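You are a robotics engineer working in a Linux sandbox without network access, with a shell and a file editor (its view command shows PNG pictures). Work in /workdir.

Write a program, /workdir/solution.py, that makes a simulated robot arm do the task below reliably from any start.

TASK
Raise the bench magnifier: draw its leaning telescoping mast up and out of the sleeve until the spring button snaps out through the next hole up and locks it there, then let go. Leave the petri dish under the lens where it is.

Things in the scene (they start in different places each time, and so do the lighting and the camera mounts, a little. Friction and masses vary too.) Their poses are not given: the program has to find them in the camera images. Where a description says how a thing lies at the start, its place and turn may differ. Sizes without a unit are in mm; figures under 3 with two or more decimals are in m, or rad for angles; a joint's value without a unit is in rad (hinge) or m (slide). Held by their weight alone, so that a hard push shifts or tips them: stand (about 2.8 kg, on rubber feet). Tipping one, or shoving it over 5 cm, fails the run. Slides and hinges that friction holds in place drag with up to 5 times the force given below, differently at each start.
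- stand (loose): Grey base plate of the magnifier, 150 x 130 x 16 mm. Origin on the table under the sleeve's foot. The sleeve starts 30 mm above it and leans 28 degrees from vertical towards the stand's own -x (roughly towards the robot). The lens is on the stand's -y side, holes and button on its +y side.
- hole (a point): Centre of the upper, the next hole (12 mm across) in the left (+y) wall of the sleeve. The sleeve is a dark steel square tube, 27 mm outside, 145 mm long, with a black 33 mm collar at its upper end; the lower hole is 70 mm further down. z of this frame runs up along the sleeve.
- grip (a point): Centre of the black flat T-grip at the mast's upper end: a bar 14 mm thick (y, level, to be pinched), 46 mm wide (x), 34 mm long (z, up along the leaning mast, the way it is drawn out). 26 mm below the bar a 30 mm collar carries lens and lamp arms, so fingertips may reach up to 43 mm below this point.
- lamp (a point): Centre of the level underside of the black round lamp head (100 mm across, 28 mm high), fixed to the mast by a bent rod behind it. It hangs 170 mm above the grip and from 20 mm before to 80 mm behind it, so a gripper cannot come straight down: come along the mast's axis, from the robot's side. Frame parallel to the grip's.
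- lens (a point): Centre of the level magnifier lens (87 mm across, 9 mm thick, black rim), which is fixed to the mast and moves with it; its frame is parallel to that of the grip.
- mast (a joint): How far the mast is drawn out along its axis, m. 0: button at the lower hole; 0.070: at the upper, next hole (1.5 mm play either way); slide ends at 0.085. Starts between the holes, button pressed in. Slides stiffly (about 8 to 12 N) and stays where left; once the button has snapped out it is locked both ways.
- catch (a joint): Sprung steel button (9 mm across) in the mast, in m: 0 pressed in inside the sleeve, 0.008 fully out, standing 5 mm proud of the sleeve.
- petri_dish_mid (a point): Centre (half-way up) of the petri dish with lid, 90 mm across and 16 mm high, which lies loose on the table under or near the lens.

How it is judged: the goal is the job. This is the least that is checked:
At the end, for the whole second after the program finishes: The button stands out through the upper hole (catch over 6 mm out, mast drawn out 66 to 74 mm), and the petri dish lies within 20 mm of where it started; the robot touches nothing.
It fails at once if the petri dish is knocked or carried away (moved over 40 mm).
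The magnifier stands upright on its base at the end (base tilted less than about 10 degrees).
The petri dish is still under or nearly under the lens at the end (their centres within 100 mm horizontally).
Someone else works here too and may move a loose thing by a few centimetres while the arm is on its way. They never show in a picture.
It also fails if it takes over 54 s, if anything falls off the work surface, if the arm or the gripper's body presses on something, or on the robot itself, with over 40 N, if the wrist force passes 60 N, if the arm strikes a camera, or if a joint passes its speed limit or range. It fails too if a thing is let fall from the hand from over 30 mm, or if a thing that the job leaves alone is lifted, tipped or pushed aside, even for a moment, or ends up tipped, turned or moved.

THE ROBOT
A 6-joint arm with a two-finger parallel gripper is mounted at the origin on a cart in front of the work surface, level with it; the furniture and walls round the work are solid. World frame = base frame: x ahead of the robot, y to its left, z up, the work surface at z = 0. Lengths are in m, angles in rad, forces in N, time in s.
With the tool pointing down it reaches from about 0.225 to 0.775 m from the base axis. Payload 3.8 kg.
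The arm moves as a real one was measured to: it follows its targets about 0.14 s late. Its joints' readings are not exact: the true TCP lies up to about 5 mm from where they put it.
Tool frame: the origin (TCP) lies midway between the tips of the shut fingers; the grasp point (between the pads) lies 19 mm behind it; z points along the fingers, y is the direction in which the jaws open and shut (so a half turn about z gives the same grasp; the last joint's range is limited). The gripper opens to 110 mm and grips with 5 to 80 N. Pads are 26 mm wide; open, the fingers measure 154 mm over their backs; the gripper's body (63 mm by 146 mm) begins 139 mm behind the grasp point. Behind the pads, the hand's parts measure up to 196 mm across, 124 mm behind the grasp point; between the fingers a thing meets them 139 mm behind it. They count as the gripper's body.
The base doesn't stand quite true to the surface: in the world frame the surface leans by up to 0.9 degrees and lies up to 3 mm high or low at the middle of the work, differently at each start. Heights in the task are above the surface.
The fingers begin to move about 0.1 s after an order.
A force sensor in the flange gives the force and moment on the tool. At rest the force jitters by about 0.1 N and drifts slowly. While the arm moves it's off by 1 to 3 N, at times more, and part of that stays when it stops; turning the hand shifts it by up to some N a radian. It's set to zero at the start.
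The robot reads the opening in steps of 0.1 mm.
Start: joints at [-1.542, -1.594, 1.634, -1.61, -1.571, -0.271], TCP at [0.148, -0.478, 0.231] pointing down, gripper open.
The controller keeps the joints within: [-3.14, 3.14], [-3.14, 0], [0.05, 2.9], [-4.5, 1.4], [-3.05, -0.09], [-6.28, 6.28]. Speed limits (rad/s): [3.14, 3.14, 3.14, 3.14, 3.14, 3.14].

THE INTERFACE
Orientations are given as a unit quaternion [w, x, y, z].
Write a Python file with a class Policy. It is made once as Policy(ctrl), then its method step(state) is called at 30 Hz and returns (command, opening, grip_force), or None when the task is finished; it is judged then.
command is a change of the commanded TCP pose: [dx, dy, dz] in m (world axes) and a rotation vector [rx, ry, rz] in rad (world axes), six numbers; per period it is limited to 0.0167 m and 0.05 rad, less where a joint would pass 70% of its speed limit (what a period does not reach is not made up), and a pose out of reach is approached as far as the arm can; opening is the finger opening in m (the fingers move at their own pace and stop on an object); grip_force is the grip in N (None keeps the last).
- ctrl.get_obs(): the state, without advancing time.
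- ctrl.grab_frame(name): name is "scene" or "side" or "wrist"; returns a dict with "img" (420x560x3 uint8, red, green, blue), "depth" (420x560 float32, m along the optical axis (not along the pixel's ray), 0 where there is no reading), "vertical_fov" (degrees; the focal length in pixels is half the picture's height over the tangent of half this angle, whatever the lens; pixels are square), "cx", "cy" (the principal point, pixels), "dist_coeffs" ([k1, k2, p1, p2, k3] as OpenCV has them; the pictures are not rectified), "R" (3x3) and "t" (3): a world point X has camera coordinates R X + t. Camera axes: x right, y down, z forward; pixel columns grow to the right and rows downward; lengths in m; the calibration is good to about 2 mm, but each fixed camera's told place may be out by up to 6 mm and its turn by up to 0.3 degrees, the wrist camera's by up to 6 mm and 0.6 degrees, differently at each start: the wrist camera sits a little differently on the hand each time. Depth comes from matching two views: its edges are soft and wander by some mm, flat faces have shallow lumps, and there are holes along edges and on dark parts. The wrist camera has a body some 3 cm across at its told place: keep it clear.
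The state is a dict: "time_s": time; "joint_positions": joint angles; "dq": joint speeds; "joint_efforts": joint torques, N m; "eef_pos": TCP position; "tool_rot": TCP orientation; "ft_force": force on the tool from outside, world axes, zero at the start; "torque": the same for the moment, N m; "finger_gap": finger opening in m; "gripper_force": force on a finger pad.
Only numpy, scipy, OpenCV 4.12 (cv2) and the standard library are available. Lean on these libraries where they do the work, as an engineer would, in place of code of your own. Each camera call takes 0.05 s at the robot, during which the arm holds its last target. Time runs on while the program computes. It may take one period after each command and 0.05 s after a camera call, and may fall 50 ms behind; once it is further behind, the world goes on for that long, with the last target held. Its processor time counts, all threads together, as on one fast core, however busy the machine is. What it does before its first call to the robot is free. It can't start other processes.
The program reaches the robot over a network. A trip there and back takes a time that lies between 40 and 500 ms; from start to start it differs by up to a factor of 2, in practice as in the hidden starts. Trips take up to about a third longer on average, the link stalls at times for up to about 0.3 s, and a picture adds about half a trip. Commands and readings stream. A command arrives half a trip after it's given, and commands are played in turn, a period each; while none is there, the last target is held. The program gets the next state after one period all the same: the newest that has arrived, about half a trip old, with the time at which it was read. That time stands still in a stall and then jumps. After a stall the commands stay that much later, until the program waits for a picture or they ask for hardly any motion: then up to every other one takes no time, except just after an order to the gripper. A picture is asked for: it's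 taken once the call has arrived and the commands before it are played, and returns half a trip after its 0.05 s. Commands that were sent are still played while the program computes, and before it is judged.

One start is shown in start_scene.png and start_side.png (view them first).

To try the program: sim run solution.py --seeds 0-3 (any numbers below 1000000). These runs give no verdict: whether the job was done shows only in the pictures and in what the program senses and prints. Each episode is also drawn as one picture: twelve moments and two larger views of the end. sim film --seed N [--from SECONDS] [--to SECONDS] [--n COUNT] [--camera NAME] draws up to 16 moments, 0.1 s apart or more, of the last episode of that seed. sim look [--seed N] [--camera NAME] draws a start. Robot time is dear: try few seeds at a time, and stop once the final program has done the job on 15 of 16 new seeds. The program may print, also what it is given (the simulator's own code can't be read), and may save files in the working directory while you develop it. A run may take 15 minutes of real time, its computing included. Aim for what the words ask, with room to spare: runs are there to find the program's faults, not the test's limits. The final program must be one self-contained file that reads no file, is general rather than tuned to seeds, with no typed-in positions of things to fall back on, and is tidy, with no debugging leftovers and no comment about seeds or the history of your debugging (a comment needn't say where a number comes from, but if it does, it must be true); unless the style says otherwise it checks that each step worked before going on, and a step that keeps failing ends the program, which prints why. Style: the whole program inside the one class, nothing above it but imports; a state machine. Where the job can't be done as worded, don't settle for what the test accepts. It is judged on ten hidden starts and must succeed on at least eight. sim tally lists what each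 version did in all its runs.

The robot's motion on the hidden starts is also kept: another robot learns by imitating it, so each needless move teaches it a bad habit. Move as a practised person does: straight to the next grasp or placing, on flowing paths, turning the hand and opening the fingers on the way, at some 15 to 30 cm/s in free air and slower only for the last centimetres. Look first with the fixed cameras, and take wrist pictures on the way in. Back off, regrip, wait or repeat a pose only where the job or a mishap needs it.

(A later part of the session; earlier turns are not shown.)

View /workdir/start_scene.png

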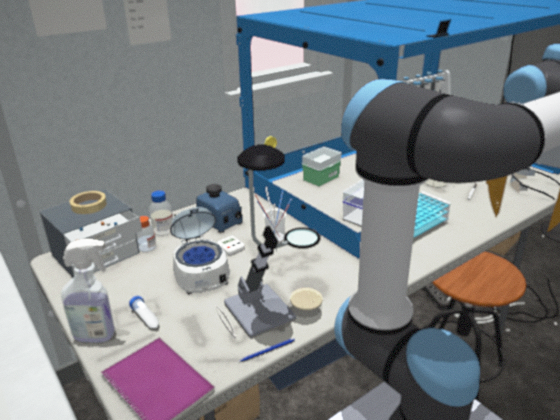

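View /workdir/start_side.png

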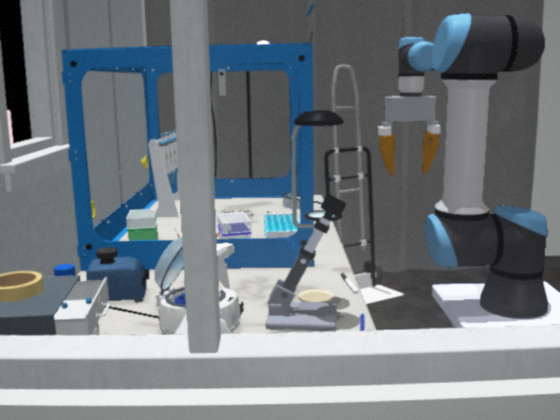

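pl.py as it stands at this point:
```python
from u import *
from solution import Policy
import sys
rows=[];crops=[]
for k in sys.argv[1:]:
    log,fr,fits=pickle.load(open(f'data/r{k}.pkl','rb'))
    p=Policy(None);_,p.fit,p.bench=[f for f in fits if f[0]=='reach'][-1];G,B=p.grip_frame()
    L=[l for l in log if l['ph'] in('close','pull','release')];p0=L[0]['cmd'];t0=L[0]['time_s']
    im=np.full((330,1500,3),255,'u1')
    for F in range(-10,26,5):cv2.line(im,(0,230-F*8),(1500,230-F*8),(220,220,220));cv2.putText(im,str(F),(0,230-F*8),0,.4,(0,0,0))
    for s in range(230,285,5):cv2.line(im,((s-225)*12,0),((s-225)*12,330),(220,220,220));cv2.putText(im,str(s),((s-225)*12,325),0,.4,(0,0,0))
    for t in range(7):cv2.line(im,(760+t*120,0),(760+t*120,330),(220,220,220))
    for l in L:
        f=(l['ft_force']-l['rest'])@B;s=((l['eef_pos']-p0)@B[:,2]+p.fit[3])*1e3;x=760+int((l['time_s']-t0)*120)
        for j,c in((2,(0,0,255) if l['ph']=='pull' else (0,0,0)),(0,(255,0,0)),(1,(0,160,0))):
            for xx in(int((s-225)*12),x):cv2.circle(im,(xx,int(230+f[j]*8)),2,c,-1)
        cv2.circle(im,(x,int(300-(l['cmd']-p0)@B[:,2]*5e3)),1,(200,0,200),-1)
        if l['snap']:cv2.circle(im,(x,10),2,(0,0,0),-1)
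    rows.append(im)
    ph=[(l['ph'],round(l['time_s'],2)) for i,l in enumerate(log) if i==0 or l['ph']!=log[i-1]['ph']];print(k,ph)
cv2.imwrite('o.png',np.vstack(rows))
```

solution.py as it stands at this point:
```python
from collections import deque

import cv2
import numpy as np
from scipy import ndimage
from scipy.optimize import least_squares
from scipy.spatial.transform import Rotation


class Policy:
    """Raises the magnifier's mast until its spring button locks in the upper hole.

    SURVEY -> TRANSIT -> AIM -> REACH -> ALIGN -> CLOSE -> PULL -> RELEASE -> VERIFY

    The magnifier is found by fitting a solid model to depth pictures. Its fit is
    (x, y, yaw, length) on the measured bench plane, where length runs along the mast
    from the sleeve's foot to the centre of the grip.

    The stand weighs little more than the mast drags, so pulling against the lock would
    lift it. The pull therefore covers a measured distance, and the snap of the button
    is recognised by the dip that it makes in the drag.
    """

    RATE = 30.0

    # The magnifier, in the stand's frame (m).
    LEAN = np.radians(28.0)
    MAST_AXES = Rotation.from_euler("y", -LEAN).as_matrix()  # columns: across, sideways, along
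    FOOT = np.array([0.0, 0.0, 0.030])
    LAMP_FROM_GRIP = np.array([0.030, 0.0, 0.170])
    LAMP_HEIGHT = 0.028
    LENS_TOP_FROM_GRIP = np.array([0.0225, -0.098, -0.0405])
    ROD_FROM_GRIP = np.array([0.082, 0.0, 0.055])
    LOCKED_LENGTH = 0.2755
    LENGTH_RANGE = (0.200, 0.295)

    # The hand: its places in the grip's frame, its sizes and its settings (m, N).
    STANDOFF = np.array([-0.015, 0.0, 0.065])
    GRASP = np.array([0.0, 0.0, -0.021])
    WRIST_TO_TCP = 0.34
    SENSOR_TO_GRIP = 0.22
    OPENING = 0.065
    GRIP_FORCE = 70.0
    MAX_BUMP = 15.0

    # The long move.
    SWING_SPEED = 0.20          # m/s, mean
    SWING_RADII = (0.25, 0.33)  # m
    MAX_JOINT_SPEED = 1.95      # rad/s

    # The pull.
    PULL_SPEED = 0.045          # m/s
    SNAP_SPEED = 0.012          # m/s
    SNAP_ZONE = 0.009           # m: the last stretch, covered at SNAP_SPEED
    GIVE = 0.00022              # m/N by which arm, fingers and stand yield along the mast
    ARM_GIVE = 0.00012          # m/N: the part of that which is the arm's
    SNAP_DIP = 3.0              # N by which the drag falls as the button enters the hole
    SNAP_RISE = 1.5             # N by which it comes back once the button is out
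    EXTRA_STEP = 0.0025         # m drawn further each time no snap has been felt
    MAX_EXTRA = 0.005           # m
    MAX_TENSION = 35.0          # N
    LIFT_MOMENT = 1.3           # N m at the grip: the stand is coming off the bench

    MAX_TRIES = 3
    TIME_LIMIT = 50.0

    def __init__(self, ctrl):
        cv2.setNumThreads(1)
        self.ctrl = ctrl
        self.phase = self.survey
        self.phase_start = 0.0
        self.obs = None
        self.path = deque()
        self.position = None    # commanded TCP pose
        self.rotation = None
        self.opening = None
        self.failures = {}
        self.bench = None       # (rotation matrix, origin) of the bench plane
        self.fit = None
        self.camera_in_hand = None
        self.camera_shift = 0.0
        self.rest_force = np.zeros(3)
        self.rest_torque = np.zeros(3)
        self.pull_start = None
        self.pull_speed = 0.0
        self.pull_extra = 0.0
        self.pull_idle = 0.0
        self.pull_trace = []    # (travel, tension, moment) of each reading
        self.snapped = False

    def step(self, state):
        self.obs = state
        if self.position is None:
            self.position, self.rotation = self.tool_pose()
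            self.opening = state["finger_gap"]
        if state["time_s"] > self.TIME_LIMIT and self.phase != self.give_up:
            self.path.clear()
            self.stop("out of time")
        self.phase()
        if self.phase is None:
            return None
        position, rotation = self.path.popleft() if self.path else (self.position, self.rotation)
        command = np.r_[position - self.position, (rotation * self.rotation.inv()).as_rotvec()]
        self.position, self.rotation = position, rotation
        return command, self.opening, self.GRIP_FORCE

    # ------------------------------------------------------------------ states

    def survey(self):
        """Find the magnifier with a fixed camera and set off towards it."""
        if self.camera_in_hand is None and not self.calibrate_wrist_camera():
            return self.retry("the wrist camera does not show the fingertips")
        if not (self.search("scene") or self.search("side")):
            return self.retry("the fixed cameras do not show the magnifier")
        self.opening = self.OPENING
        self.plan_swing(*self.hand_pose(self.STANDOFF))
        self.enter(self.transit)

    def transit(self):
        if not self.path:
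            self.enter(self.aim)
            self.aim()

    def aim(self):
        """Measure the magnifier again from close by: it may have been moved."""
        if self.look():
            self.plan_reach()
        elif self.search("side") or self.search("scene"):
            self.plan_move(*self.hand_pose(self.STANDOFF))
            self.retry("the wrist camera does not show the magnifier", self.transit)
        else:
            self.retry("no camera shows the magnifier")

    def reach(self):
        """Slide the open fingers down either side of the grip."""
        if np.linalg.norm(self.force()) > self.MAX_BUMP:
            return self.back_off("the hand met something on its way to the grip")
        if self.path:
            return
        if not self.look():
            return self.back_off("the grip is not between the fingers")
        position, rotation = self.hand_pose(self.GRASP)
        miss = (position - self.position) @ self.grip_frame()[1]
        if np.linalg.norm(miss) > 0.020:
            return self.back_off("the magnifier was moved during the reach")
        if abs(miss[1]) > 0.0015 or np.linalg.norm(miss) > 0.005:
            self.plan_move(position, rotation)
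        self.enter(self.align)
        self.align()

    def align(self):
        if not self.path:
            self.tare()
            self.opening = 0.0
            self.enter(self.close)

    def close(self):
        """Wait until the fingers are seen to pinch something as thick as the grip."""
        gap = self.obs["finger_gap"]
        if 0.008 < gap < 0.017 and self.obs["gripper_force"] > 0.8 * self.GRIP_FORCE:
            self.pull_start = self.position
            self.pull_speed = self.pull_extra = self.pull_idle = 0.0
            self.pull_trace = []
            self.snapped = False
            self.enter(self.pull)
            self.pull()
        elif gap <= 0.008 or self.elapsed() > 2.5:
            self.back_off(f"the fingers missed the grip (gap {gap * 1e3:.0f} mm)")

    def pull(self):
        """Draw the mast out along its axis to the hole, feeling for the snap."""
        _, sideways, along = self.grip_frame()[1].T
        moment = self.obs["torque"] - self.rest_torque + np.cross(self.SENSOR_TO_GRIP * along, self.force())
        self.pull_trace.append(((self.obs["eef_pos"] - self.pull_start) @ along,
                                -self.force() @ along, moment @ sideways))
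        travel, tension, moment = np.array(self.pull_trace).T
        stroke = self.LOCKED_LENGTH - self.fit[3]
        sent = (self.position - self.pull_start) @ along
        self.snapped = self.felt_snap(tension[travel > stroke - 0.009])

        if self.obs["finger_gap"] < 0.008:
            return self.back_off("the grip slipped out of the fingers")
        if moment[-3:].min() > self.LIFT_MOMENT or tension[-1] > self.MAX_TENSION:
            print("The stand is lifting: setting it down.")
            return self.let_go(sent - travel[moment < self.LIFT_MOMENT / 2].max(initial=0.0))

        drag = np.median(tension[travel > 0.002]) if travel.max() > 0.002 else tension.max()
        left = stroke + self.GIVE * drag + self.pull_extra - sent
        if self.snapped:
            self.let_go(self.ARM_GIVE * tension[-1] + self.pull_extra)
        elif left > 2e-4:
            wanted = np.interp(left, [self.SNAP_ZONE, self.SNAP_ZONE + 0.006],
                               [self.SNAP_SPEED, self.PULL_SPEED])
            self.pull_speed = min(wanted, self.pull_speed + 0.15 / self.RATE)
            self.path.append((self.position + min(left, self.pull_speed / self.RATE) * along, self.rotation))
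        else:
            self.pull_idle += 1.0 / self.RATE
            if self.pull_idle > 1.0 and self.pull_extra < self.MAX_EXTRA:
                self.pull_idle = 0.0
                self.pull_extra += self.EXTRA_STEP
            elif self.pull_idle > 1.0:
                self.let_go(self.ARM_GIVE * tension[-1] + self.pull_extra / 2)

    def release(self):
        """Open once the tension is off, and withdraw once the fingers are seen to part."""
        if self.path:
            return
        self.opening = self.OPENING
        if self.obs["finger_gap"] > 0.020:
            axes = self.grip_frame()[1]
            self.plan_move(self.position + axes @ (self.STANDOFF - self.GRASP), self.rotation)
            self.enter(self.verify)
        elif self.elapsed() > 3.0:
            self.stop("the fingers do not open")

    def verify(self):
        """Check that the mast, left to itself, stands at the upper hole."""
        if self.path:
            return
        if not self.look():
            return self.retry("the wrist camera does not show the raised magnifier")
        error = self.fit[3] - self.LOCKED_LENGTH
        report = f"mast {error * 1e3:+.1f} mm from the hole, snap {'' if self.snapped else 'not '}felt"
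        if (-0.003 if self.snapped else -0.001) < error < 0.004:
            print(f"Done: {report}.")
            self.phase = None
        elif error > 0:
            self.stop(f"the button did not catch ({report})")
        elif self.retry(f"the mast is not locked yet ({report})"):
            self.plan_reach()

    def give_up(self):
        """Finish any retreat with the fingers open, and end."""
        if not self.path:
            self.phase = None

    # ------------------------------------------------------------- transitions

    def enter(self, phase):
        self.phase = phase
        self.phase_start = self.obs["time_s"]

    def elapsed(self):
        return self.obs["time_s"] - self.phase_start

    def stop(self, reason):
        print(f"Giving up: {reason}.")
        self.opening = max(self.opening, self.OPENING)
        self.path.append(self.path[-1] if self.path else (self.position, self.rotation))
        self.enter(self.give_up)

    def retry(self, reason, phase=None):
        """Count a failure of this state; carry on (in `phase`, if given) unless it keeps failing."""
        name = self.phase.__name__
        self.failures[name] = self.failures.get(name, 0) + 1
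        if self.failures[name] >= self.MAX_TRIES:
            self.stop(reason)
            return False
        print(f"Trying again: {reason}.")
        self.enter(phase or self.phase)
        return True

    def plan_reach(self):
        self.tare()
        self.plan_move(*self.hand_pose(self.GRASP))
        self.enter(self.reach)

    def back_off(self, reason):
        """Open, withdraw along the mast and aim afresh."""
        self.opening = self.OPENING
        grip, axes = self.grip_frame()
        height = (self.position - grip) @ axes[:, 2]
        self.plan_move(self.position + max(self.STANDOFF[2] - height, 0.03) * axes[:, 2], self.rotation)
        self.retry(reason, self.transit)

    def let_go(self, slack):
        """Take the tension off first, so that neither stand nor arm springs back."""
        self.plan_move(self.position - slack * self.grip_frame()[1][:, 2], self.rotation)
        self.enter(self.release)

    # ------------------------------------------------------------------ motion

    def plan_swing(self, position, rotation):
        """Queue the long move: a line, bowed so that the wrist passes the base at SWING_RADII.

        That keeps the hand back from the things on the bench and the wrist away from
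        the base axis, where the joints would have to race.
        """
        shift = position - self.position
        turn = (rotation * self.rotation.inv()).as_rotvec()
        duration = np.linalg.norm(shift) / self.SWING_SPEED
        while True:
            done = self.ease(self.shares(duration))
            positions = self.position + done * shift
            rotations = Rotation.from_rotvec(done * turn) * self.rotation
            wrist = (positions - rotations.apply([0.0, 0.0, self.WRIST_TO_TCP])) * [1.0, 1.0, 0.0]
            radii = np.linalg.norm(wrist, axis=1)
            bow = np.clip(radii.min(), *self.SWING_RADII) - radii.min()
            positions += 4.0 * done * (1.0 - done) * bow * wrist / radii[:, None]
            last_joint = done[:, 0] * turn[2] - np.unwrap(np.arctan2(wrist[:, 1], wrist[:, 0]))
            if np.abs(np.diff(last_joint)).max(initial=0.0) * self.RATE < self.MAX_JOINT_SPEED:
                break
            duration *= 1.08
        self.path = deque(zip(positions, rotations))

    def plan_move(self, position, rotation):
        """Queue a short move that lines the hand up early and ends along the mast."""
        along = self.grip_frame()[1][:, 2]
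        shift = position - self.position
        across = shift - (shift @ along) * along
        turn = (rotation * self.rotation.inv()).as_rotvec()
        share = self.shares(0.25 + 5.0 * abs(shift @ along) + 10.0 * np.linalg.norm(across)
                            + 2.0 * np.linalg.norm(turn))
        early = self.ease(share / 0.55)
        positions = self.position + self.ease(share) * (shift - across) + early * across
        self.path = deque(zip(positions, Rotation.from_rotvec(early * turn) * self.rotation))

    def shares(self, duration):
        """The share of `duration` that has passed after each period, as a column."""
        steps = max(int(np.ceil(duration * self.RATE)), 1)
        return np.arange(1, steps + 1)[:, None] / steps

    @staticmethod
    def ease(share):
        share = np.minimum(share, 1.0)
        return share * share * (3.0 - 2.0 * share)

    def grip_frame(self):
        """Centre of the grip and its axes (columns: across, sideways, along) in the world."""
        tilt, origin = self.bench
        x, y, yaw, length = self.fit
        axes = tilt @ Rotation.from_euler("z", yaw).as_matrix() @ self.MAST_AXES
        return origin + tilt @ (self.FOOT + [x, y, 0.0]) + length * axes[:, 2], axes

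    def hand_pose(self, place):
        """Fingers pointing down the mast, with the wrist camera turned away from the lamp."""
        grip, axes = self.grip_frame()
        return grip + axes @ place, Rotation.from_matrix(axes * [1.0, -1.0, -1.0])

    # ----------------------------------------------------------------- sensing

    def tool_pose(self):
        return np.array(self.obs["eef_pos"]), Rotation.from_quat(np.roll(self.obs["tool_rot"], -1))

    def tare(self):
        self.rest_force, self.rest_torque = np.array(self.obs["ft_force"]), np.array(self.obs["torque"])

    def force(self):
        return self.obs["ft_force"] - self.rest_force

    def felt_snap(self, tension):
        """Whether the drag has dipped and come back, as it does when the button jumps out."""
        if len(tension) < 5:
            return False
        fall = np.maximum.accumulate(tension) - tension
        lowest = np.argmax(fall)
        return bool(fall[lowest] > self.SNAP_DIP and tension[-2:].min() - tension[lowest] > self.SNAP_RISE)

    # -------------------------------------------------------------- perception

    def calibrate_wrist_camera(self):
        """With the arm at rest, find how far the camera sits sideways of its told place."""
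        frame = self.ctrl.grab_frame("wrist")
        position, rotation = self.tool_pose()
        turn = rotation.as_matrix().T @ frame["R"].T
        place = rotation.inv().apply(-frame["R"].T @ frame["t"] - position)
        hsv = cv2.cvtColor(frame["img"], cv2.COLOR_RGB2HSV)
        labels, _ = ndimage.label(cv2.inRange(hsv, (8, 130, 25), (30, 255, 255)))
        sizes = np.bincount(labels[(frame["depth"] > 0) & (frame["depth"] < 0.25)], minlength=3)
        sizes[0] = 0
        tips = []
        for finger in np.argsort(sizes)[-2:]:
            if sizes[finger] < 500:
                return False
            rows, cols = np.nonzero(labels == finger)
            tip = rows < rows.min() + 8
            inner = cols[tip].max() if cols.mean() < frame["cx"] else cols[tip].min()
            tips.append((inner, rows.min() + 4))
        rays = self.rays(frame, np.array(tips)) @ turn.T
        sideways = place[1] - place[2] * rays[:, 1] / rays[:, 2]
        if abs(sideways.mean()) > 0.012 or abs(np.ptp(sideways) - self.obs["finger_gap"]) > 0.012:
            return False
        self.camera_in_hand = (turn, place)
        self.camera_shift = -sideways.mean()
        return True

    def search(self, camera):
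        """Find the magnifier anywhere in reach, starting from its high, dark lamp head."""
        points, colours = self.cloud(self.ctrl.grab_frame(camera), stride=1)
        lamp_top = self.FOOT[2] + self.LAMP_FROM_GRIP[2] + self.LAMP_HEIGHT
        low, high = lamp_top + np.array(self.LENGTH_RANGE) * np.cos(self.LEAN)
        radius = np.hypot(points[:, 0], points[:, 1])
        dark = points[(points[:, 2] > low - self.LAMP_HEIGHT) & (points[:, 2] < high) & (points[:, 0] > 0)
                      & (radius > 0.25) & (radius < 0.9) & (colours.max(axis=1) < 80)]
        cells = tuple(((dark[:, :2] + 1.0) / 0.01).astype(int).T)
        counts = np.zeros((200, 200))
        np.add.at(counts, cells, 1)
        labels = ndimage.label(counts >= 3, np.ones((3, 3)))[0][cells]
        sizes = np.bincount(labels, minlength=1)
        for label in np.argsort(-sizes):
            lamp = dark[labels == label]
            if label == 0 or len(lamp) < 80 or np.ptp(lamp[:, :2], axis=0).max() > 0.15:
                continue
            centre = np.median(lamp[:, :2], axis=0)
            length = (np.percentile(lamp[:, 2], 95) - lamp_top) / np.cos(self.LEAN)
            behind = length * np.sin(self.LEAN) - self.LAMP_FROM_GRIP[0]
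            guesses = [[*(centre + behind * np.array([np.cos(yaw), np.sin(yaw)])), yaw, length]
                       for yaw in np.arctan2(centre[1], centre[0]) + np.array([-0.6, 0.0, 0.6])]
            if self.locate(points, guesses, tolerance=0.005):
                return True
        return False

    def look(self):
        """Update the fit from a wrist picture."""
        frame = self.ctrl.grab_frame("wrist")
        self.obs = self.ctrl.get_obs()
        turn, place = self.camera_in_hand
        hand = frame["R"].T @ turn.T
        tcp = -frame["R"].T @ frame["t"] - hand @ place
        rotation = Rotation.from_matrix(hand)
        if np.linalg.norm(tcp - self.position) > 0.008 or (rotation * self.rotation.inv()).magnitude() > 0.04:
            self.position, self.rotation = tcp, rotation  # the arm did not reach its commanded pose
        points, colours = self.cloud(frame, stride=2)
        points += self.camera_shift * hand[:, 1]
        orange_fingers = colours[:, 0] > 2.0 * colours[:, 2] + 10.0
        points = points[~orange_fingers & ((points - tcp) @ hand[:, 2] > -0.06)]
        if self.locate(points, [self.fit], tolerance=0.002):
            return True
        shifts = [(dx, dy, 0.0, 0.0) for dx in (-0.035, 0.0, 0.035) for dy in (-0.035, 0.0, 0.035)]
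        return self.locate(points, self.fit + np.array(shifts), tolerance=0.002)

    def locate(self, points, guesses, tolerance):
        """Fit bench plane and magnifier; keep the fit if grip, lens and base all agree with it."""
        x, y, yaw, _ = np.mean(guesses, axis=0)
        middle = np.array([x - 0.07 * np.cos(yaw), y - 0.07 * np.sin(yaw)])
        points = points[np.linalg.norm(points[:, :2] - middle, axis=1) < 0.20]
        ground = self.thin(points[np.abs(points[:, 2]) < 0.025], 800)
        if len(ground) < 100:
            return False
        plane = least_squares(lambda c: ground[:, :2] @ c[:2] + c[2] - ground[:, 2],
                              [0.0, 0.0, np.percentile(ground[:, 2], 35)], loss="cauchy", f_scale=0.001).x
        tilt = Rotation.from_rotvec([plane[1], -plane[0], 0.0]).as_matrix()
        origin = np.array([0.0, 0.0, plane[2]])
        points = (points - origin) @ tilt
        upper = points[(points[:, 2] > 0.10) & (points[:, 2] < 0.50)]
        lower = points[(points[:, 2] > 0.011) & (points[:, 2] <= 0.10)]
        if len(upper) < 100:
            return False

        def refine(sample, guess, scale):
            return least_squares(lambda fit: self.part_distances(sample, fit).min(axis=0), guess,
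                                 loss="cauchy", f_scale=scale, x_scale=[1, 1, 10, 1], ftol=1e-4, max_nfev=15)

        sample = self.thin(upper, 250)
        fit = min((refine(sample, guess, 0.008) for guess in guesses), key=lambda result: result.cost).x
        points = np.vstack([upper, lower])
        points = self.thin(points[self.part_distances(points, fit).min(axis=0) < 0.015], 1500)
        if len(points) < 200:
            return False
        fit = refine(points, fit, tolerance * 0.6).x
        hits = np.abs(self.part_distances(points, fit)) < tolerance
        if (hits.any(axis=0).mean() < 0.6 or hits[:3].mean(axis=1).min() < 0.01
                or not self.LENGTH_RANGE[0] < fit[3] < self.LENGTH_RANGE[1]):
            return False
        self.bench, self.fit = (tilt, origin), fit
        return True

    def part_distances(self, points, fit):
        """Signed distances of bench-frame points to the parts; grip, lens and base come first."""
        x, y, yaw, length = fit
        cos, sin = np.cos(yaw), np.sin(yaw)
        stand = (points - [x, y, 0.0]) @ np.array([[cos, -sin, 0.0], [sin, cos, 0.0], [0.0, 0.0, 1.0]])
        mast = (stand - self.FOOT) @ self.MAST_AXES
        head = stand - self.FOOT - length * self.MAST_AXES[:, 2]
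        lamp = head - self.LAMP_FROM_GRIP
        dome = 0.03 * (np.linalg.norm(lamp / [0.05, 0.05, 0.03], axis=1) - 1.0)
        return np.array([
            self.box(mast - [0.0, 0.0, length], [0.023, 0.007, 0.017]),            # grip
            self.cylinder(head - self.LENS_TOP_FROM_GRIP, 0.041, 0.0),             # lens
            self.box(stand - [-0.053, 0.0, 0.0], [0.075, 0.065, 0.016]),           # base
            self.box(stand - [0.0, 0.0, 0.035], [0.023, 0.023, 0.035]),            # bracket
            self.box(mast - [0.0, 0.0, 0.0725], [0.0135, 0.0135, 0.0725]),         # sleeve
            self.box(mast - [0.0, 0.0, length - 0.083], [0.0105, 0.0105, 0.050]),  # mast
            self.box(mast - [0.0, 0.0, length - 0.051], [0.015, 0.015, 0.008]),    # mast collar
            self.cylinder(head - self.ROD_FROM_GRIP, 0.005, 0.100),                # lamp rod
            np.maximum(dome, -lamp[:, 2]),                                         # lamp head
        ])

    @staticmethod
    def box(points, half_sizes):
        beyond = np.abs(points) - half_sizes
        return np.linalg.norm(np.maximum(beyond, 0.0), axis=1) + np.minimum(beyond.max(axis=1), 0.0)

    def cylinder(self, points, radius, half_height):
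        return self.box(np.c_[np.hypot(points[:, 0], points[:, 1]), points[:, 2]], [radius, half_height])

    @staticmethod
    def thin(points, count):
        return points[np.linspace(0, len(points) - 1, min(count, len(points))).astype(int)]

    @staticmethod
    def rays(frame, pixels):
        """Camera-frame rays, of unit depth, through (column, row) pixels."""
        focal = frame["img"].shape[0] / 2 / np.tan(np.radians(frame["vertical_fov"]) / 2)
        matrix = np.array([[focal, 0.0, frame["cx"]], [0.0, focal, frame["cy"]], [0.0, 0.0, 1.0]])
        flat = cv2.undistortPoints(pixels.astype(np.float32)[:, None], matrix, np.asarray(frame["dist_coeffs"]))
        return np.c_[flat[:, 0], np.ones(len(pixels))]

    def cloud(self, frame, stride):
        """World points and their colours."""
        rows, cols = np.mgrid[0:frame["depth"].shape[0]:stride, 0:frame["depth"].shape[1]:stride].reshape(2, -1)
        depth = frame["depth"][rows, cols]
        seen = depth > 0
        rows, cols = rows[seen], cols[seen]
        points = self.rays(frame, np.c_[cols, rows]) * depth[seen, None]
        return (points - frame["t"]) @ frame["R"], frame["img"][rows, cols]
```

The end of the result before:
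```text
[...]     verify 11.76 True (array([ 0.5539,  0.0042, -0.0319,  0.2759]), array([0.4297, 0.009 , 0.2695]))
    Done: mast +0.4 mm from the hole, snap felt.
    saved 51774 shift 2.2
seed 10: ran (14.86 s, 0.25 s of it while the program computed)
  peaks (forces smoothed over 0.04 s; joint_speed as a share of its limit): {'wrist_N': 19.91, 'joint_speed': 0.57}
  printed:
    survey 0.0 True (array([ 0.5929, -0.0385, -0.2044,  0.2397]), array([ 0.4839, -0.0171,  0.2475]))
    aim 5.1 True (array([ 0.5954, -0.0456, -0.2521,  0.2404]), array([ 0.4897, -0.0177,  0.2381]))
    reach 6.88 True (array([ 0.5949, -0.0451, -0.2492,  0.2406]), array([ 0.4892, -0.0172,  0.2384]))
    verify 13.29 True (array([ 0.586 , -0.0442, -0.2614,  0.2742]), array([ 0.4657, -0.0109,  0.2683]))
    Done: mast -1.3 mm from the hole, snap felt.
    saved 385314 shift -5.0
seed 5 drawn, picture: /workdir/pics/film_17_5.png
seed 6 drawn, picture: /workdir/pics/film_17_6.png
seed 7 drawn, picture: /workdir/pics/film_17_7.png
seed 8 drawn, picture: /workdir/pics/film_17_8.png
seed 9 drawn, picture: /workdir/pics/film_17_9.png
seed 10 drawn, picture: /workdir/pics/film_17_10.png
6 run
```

```bash
cd /workdir; sed -i 's/range(230,285,5)/range(215,290,5)/; s/(s-225)\*12/(s-213)*10/g; s/760+t\*120/760+t*100/g; s/t0)\*120/t0)*100/' pl.py
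sed -i "s/        if l\['snap'\]/        M=(l['torque']-L[0]['torque']+np.cross(B[:,2]*.22,l['ft_force']-l['rest']))@B[:,1];cv2.circle(im,(x,int(230-M*80)),2,(0,160,255),-1)\n&/" pl.py
python3 pl.py 846573 186584 208167 484524 51774 385314; sim tally
```

View /workdir/o.png

```text
846573 [('transit', 0.0), ('reach', 4.09), ('align', 5.4), ('close', 6.28), ('pull', 6.85), ('release', 10.01), ('verify', 10.78)]
186584 [('transit', 0.0), ('reach', 3.63), ('close', 5.17), ('pull', 6.47), ('release', 9.04), ('verify', 9.88)]
208167 [('transit', 0.0), ('reach', 4.28), ('close', 5.66), ('pull', 6.69), ('release', 8.89), ('verify', 9.59)]
484524 [('transit', 0.0), ('reach', 5.22), ('close', 7.05), ('pull', 8.51), ('release', 10.95), ('verify', 11.94)]
51774 [('transit', 0.0), ('reach', 3.92), ('close', 5.53), ('pull', 6.88), ('release', 9.41), ('verify', 10.23)]
385314 [('transit', 0.0), ('reach', 4.4), ('close', 6.14), ('pull', 7.62), ('release', 10.85), ('verify', 11.75)]
version 1, probe.py: 6 runs, on seeds 0-5; peak wrist force 0 N, highest fall 0 mm, largest shift of a thing to be left alone 0 mm
version 2, exp1.py: 1 runs, on seeds 0; peak wrist force 24 N, highest fall 0 mm, largest shift of a thing to be left alone 0 mm
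version 3, dbg.py: 4 runs, on seeds 1-4; peak wrist force 20 N, highest fall 0 mm, largest shift of a thing to be left alone 0 mm
version 4, dbg.py: 6 runs, on seeds 5-10; peak wrist force 20 N, highest fall 0 mm, largest shift of a thing to be left alone 0 mm
The program as it stands hasn't run.
```

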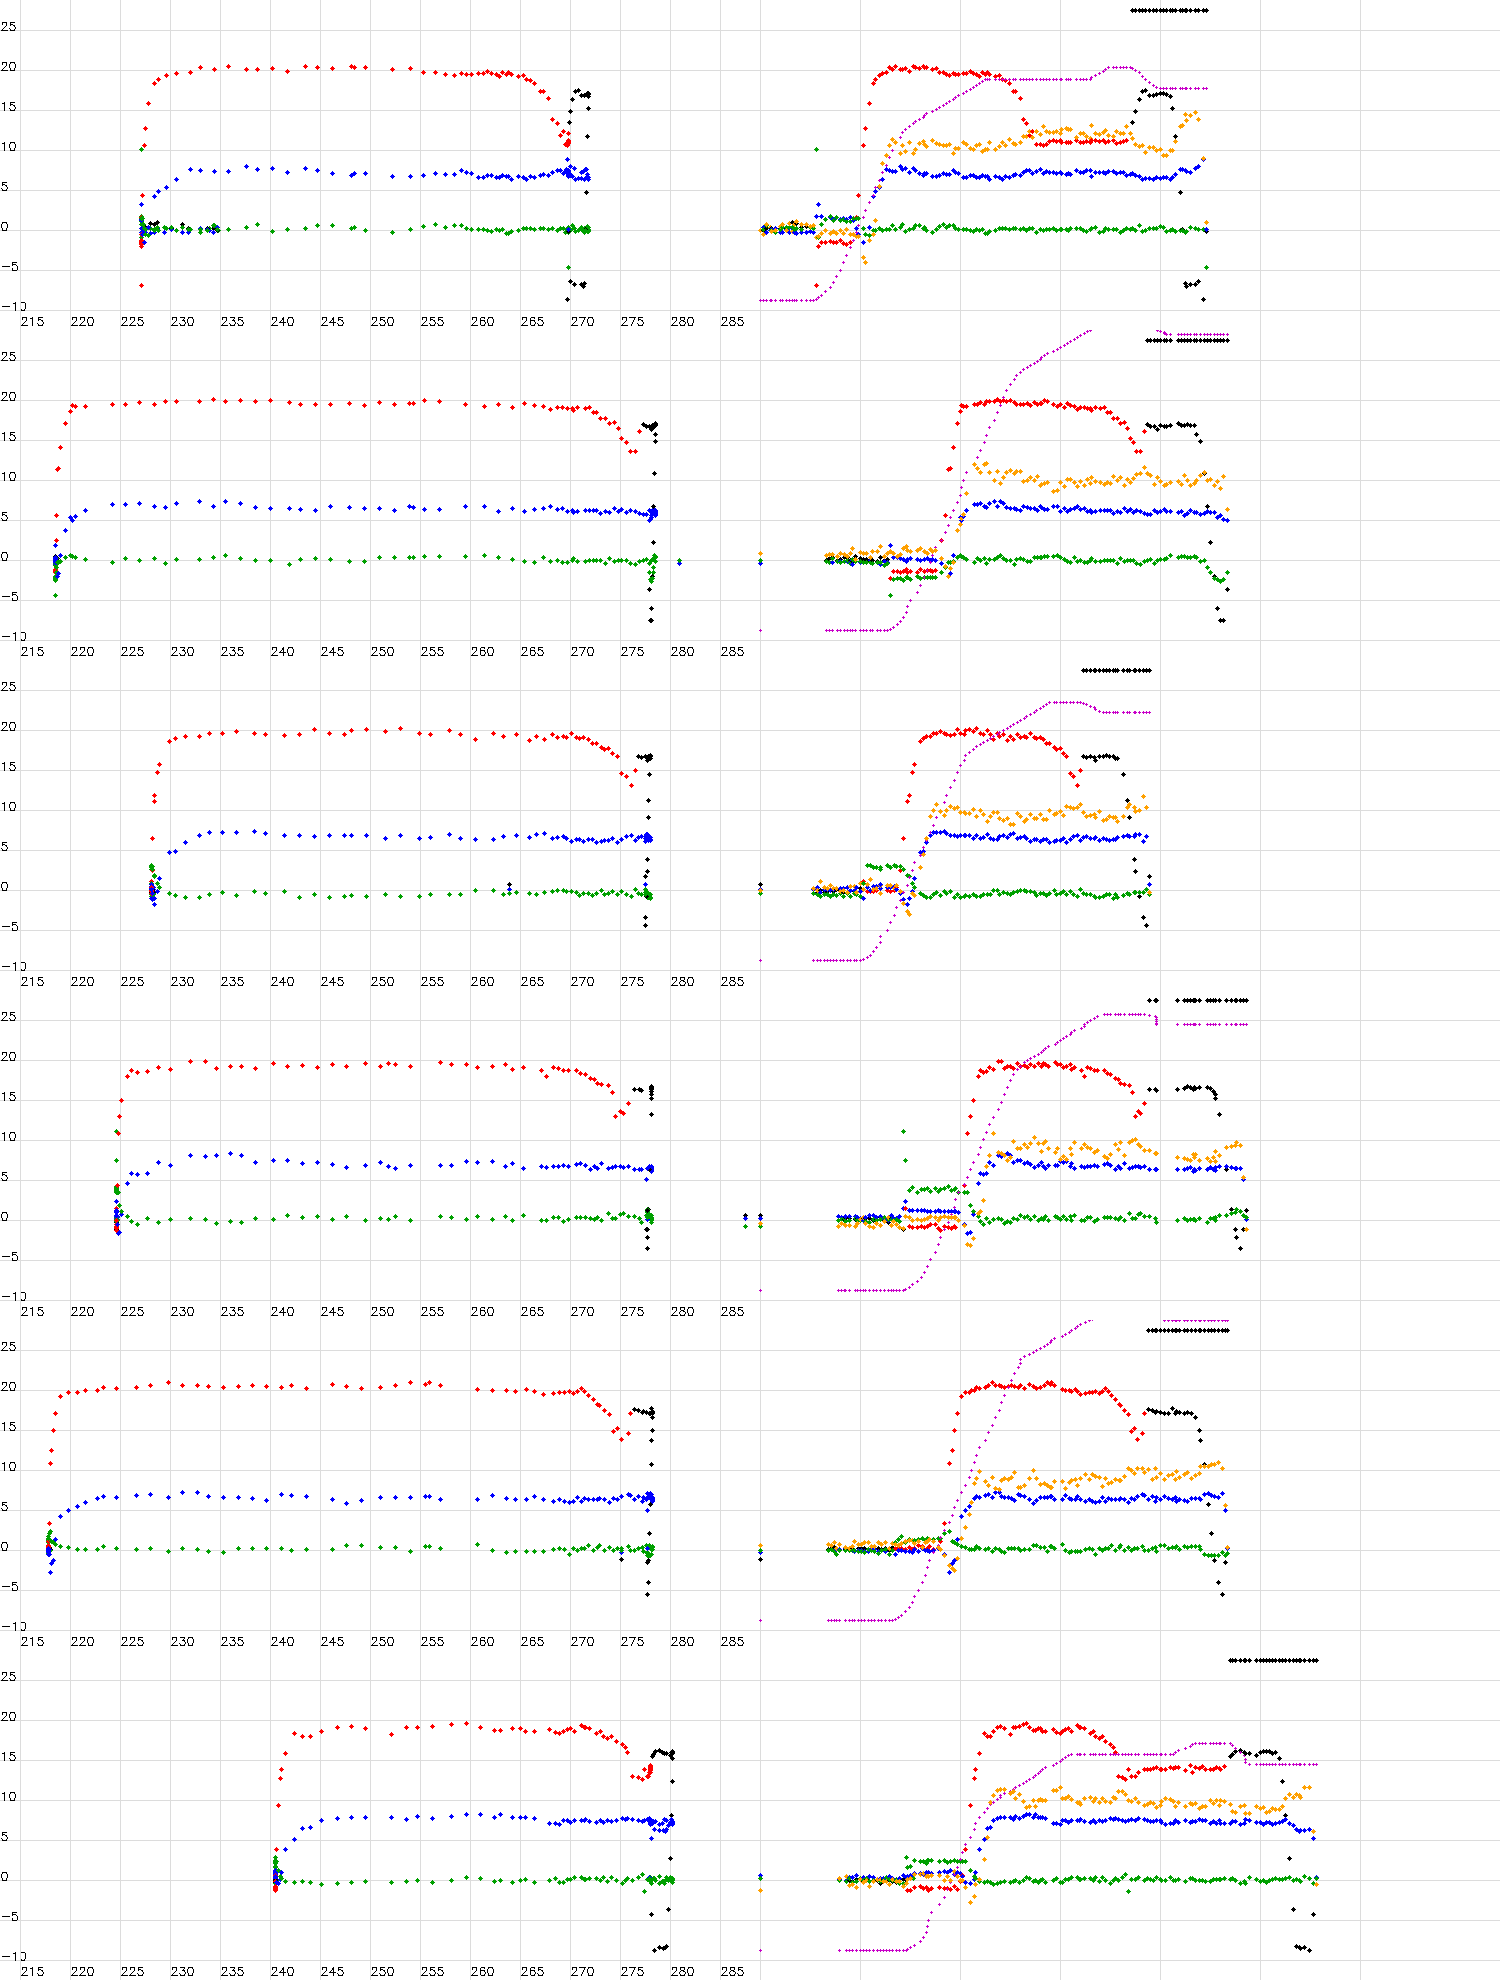

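```bash
cd /workdir; python3 - <<'E'
s=open('solution.py').read()
def rep(a,b):
    global s
    assert s.count(a)==1,a
    s=s.replace(a,b)
def blk(a,b,n):
    global s
    i=s.index(a);j=s.index(b,i);s=s[:i]+n+s[j:]
blk("        rotation = Rotation.from_matrix(hand)\n","        points, colours = self.cloud(frame, stride=2)","""        if np.linalg.norm(tcp - np.array(self.trail), axis=1).min() > 0.006:
            # The hand is not merely late but off its path: go on from where it is.
            self.position, self.rotation = tcp, Rotation.from_matrix(hand)
""")
rep("""        self.position, self.rotation = position, rotation
        return command""","""        self.position, self.rotation = position, rotation
        self.trail.append(position)
        return command""")
rep("        self.opening = None\n","        self.trail = deque(maxlen=20)  # the latest commanded positions\n        self.opening = None\n")
rep("        self.pull_start = None\n","        self.pull_start = None  # commanded pose at which the pull began\n        self.pull_sent = 0.0\n")
rep("            self.pull_start = self.position\n","            self.pull_start = (self.position, self.rotation)\n")
rep("self.pull_speed = self.pull_extra = self.pull_idle","self.pull_sent = self.pull_speed = self.pull_extra = self.pull_idle")
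rep("    LIFT_MOMENT = 1.3           # N m at the grip: the stand is coming off the bench\n","""    LIFT_FORCE = 25.0           # N in all: the hand carries the stand
    BRACE_SHIFT = 0.003         # m
    BRACE_TILT = 0.025          # rad
""")
rep("    MAX_TENSION = 35.0          # N\n","")
rep("    SENSOR_TO_GRIP = 0.22\n","")
rep("        self.rest_torque = np.zeros(3)\n","")
rep("""self.rest_force, self.rest_torque = np.array(self.obs["ft_force"]), np.array(self.obs["torque"])""","""self.rest_force = np.array(self.obs["ft_force"])""")
rep("# (travel, tension, moment) of each reading","# (travel, tension, whole force) of each reading")
blk("    def pull(self)","    def release(",'''    def pull(self):
        """Draw the mast out along its axis to the hole, feeling for the snap."""
        along = self.grip_frame()[1][:, 2]
        self.pull_trace.append(((self.obs["eef_pos"] - self.pull_start[0]) @ along,
                                -self.force() @ along, np.linalg.norm(self.force())))
        travel, tension, load = np.array(self.pull_trace).T
        stroke = self.LOCKED_LENGTH - self.fit[3]
        self.snapped = self.felt_snap(tension[travel > stroke - 0.009])

        if self.obs["finger_gap"] < 0.008:
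            return self.back_off("the grip slipped out of the fingers")
        if load[-4:].min() > self.LIFT_FORCE:
            print("The stand is lifting: setting it down.")
            return self.let_go(travel[load < 0.9 * self.LIFT_FORCE].max(initial=0.0))

        drag = np.median(tension[travel > 0.002]) if travel.max() > 0.002 else tension.max()
        left = stroke + self.GIVE * drag + self.pull_extra - self.pull_sent
        unloaded = self.pull_sent - self.ARM_GIVE * tension[-1]
        if self.snapped:
            self.let_go(unloaded)
        elif left > 2e-4:
            wanted = np.interp(left, [self.SNAP_ZONE, self.SNAP_ZONE + 0.006],
                               [self.SNAP_SPEED, self.PULL_SPEED])
            self.pull_speed = min(wanted, self.pull_speed + 0.15 / self.RATE)
            self.pull_sent += min(left, self.pull_speed / self.RATE)
            self.path.append(self.pull_pose(self.pull_sent, brace=min(self.pull_sent / 0.004, 1.0)))
        else:
            self.pull_idle += 1.0 / self.RATE
            if self.pull_idle > 1.0 and self.pull_extra < self.MAX_EXTRA:
                self.pull_idle = 0.0
                self.pull_extra += self.EXTRA_STEP
            elif self.pull_idle > 1.0:
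                self.let_go(unloaded)

''')
blk("    def let_go(","    # ------------------------------------------------------------------ motion",'''    def let_go(self, travel):
        """Ease off to `travel` before opening, so that neither stand nor arm springs back."""
        self.plan_move(*self.pull_pose(travel, brace=0.0))
        self.enter(self.release)

''')
rep('''    # ----------------------------------------------------------------- sensing''','''    def pull_pose(self, travel, brace):
        """The hand's pose `travel` up the mast, with a share `brace` of the full bracing.

        Bracing preloads the fingers a little, away from the robot, so that they take
        the part of the pull that would otherwise drag the base over the bench.
        """
        position, rotation = self.pull_start
        axes = self.grip_frame()[1]
        tilt = Rotation.from_rotvec(-brace * self.BRACE_TILT * axes[:, 1])
        tip = axes @ self.GRASP
        return position - tip + tilt.apply(tip) + axes @ [brace * self.BRACE_SHIFT, 0.0, travel], tilt * rotation

    # ----------------------------------------------------------------- sensing''')
open('solution.py','w').write(s)
E
cat solution.py tail.py > dbg.py; sim run dbg.py --seeds 4,5,10 && python3 pl.py 205097 846573 385314
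```

View /workdir/o.png

```text
seed 4: ran (10.97 s, 0.13 s of it while the program computed)
  peaks (forces smoothed over 0.04 s; joint_speed as a share of its limit): {'wrist_N': 16.31, 'joint_speed': 0.45}
  printed:
    survey 0.0 True (array([0.5419, 0.0205, 0.1994, 0.2474]), array([ 0.4288, -0.0016,  0.254 ]))
    aim 3.84 True (array([0.5436, 0.0197, 0.1733, 0.2482]), array([4.301e-01, 3.000e-04, 2.445e-01]))
    reach 5.35 True (array([0.5428, 0.0183, 0.1662, 0.2483]), array([ 4.296e-01, -1.000e-04,  2.441e-01]))
    verify 9.5 True (array([0.5436, 0.0181, 0.1544, 0.2771]), array([ 0.4165, -0.0013,  0.2702]))
    Done: mast +1.6 mm from the hole, snap felt.
    saved 205097 shift -1.0
seed 5: ran (12.1 s, 0.23 s of it while the program computed)
  peaks (forces smoothed over 0.04 s; joint_speed as a share of its limit): {'wrist_N': 20.43, 'joint_speed': 0.59}
  printed:
    survey 0.0 True (array([ 0.5874,  0.0847, -0.0285,  0.2341]), array([0.4762, 0.0853, 0.2382]))
    aim 4.63 True (array([ 0.5759,  0.0851, -0.0376,  0.2353]), array([0.4667, 0.0857, 0.2286]))
    reach 5.87 True (array([ 0.5753,  0.0832, -0.0583,  0.2356]), array([0.4661, 0.0861, 0.229 ]))
    verify 10.57 True (array([ 0.575 ,  0.0841, -0.055 ,  0.2772]), array([0.4463, 0.087 , 0.2655]))
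    Done: mast +1.7 mm from the hole, snap felt.
    saved 846573 shift 0.5
seed 10: ran (13.7 s, 0.31 s of it while the program computed)
  peaks (forces smoothed over 0.04 s; joint_speed as a share of its limit): {'wrist_N': 20.04, 'joint_speed': 0.57}
  printed:
    survey 0.0 True (array([ 0.5929, -0.0385, -0.2044,  0.2397]), array([ 0.4839, -0.0171,  0.2475]))
    aim 5.1 True (array([ 0.5954, -0.0456, -0.2521,  0.2404]), array([ 0.4897, -0.0177,  0.2381]))
    reach 6.94 True (array([ 0.5946, -0.0453, -0.251 ,  0.2406]), array([ 0.4891, -0.0174,  0.2384]))
    verify 12.14 True (array([ 0.5941, -0.0461, -0.261 ,  0.277 ]), array([ 0.4725, -0.0127,  0.2707]))
    Done: mast +1.5 mm from the hole, snap felt.
    saved 385314 shift -5.0
seed 4 drawn, picture: /workdir/pics/film_20_4.png
seed 5 drawn, picture: /workdir/pics/film_20_5.png
seed 10 drawn, picture: /workdir/pics/film_20_10.png
3 run
205097 [('transit', 0.0), ('reach', 3.42), ('close', 4.77), ('pull', 5.92), ('release', 7.44), ('verify', 8.25)]
846573 [('transit', 0.0), ('reach', 4.09), ('close', 5.4), ('pull', 6.52), ('release', 8.46), ('verify', 9.28)]
385314 [('transit', 0.0), ('reach', 4.4), ('close', 6.2), ('pull', 7.72), ('release', 9.66), ('verify', 10.62)]
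```

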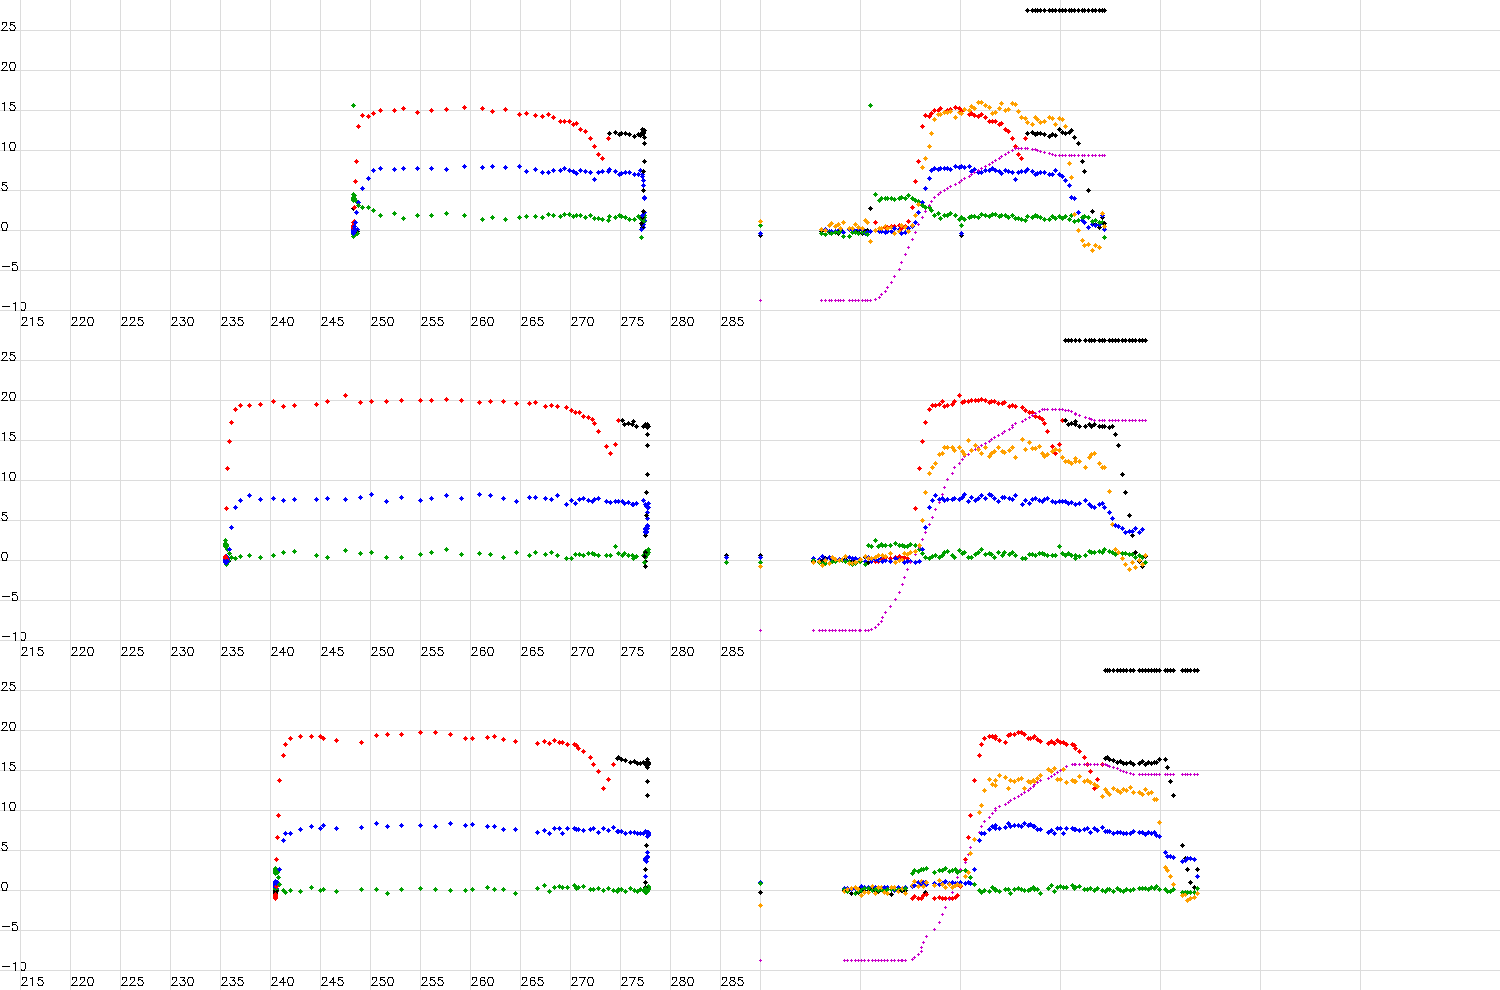

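```bash
cd /workdir; sed -i 's/GIVE = 0.00022 /GIVE = 0.00019 /; s/OPENING = 0.065/OPENING = 0.090/; s/if np.linalg.norm(miss) > 0.020:/if np.linalg.norm(miss) > 0.040:/' solution.py
cat > hA.py <<'E'
_Q=Policy
class Policy(_Q):
    def search(s,c):
        r=_Q.search(s,c);s.fit=s.fit+[.03,-.035,.12,0];return r
E
cat > hB.py <<'E'
_Q=Policy
class Policy(_Q):
    n=0
    def look(s):
        r=_Q.look(s);s.n+=1
        if s.n==1:s.fit=s.fit+[-.012,.025,0,0]
        return r
E
cat > hC.py <<'E'
_Q=Policy
class Policy(_Q):
    n=0
    def look(s):
        r=_Q.look(s);s.n+=1
        s.LOCKED_LENGTH=_Q.LOCKED_LENGTH-(.017 if s.n==2 else 0)
        return r
E
for h in A B C; do cat solution.py tail.py h$h.py > dbg$h.py; done
sim run dbgA.py --seeds 11; sim run dbgB.py --seeds 12; sim run dbgC.py --seeds 13
```

```text
seed 11: ran (12.68 s, 0.28 s of it while the program computed)
  peaks (forces smoothed over 0.04 s; joint_speed as a share of its limit): {'wrist_N': 17.96, 'joint_speed': 0.57}
  printed:
    survey 0.0 True (array([ 0.5548, -0.057 , -0.7575,  0.2452]), array([0.4689, 0.0226, 0.2417]))
    aim 5.13 True (array([ 0.5595, -0.0587, -0.7667,  0.2439]), array([0.4759, 0.0211, 0.2378]))
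    reach 6.83 True (array([ 0.5584, -0.0608, -0.7724,  0.2441]), array([0.4752, 0.0199, 0.238 ]))
    verify 11.2 True (array([ 0.5589, -0.0607, -0.7774,  0.2768]), array([0.465 , 0.0317, 0.2668]))
    Done: mast +1.3 mm from the hole, snap felt.
    saved 570402 shift 1.6
seed 11 drawn, picture: /workdir/pics/film_21_11.png
1 run
seed 12: ran (13.77 s, 0.17 s of it while the program computed)
  peaks (forces smoothed over 0.04 s; joint_speed as a share of its limit): {'wrist_N': 21.05, 'joint_speed': 0.59}
  printed:
    survey 0.0 True (array([0.5661, 0.1245, 0.067 , 0.2213]), array([0.4588, 0.1187, 0.2269]))
    aim 4.97 True (array([0.56  , 0.1241, 0.0539, 0.2218]), array([0.4542, 0.1208, 0.2226]))
    reach 6.5 True (array([0.5593, 0.1234, 0.0584, 0.2221]), array([0.4538, 0.1198, 0.223 ]))
    verify 12.26 True (array([0.5597, 0.123 , 0.0458, 0.2771]), array([0.4274, 0.1198, 0.2711]))
    Done: mast +1.6 mm from the hole, snap felt.
    saved 1245004 shift -1.3
seed 12 drawn, picture: /workdir/pics/film_22_12.png
1 run
seed 13: ran (20.93 s, 0.29 s of it while the program computed)
  peaks (forces smoothed over 0.04 s; joint_speed as a share of its limit): {'wrist_N': 20.83, 'joint_speed': 0.53}
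  printed:
    survey 0.0 True (array([0.5434, 0.0023, 0.0165, 0.2201]), array([0.4411, 0.001 , 0.2271]))
    aim 4.17 True (array([0.5402, 0.0065, 0.0052, 0.2215]), array([0.44  , 0.0034, 0.223 ]))
    reach 5.58 True (array([0.5392, 0.0066, 0.0115, 0.2214]), array([0.4394, 0.0031, 0.2235]))
    verify 13.54 True (array([0.5394, 0.008 , 0.0069, 0.265 ]), array([0.4191, 0.0039, 0.2616]))
    Trying again: the mast is not locked yet (mast -10.5 mm from the hole, snap not felt).
    reach 14.94 True (array([0.5386, 0.0065, 0.0024, 0.2649]), array([0.419 , 0.0032, 0.2619]))
    verify 19.39 True (array([ 0.5372,  0.0077, -0.0031,  0.2761]), array([0.412 , 0.0048, 0.2715]))
    Done: mast +0.6 mm from the hole, snap felt.
    saved 23201 shift 3.1
seed 13 drawn, picture: /workdir/pics/film_23_13.png
1 run
```

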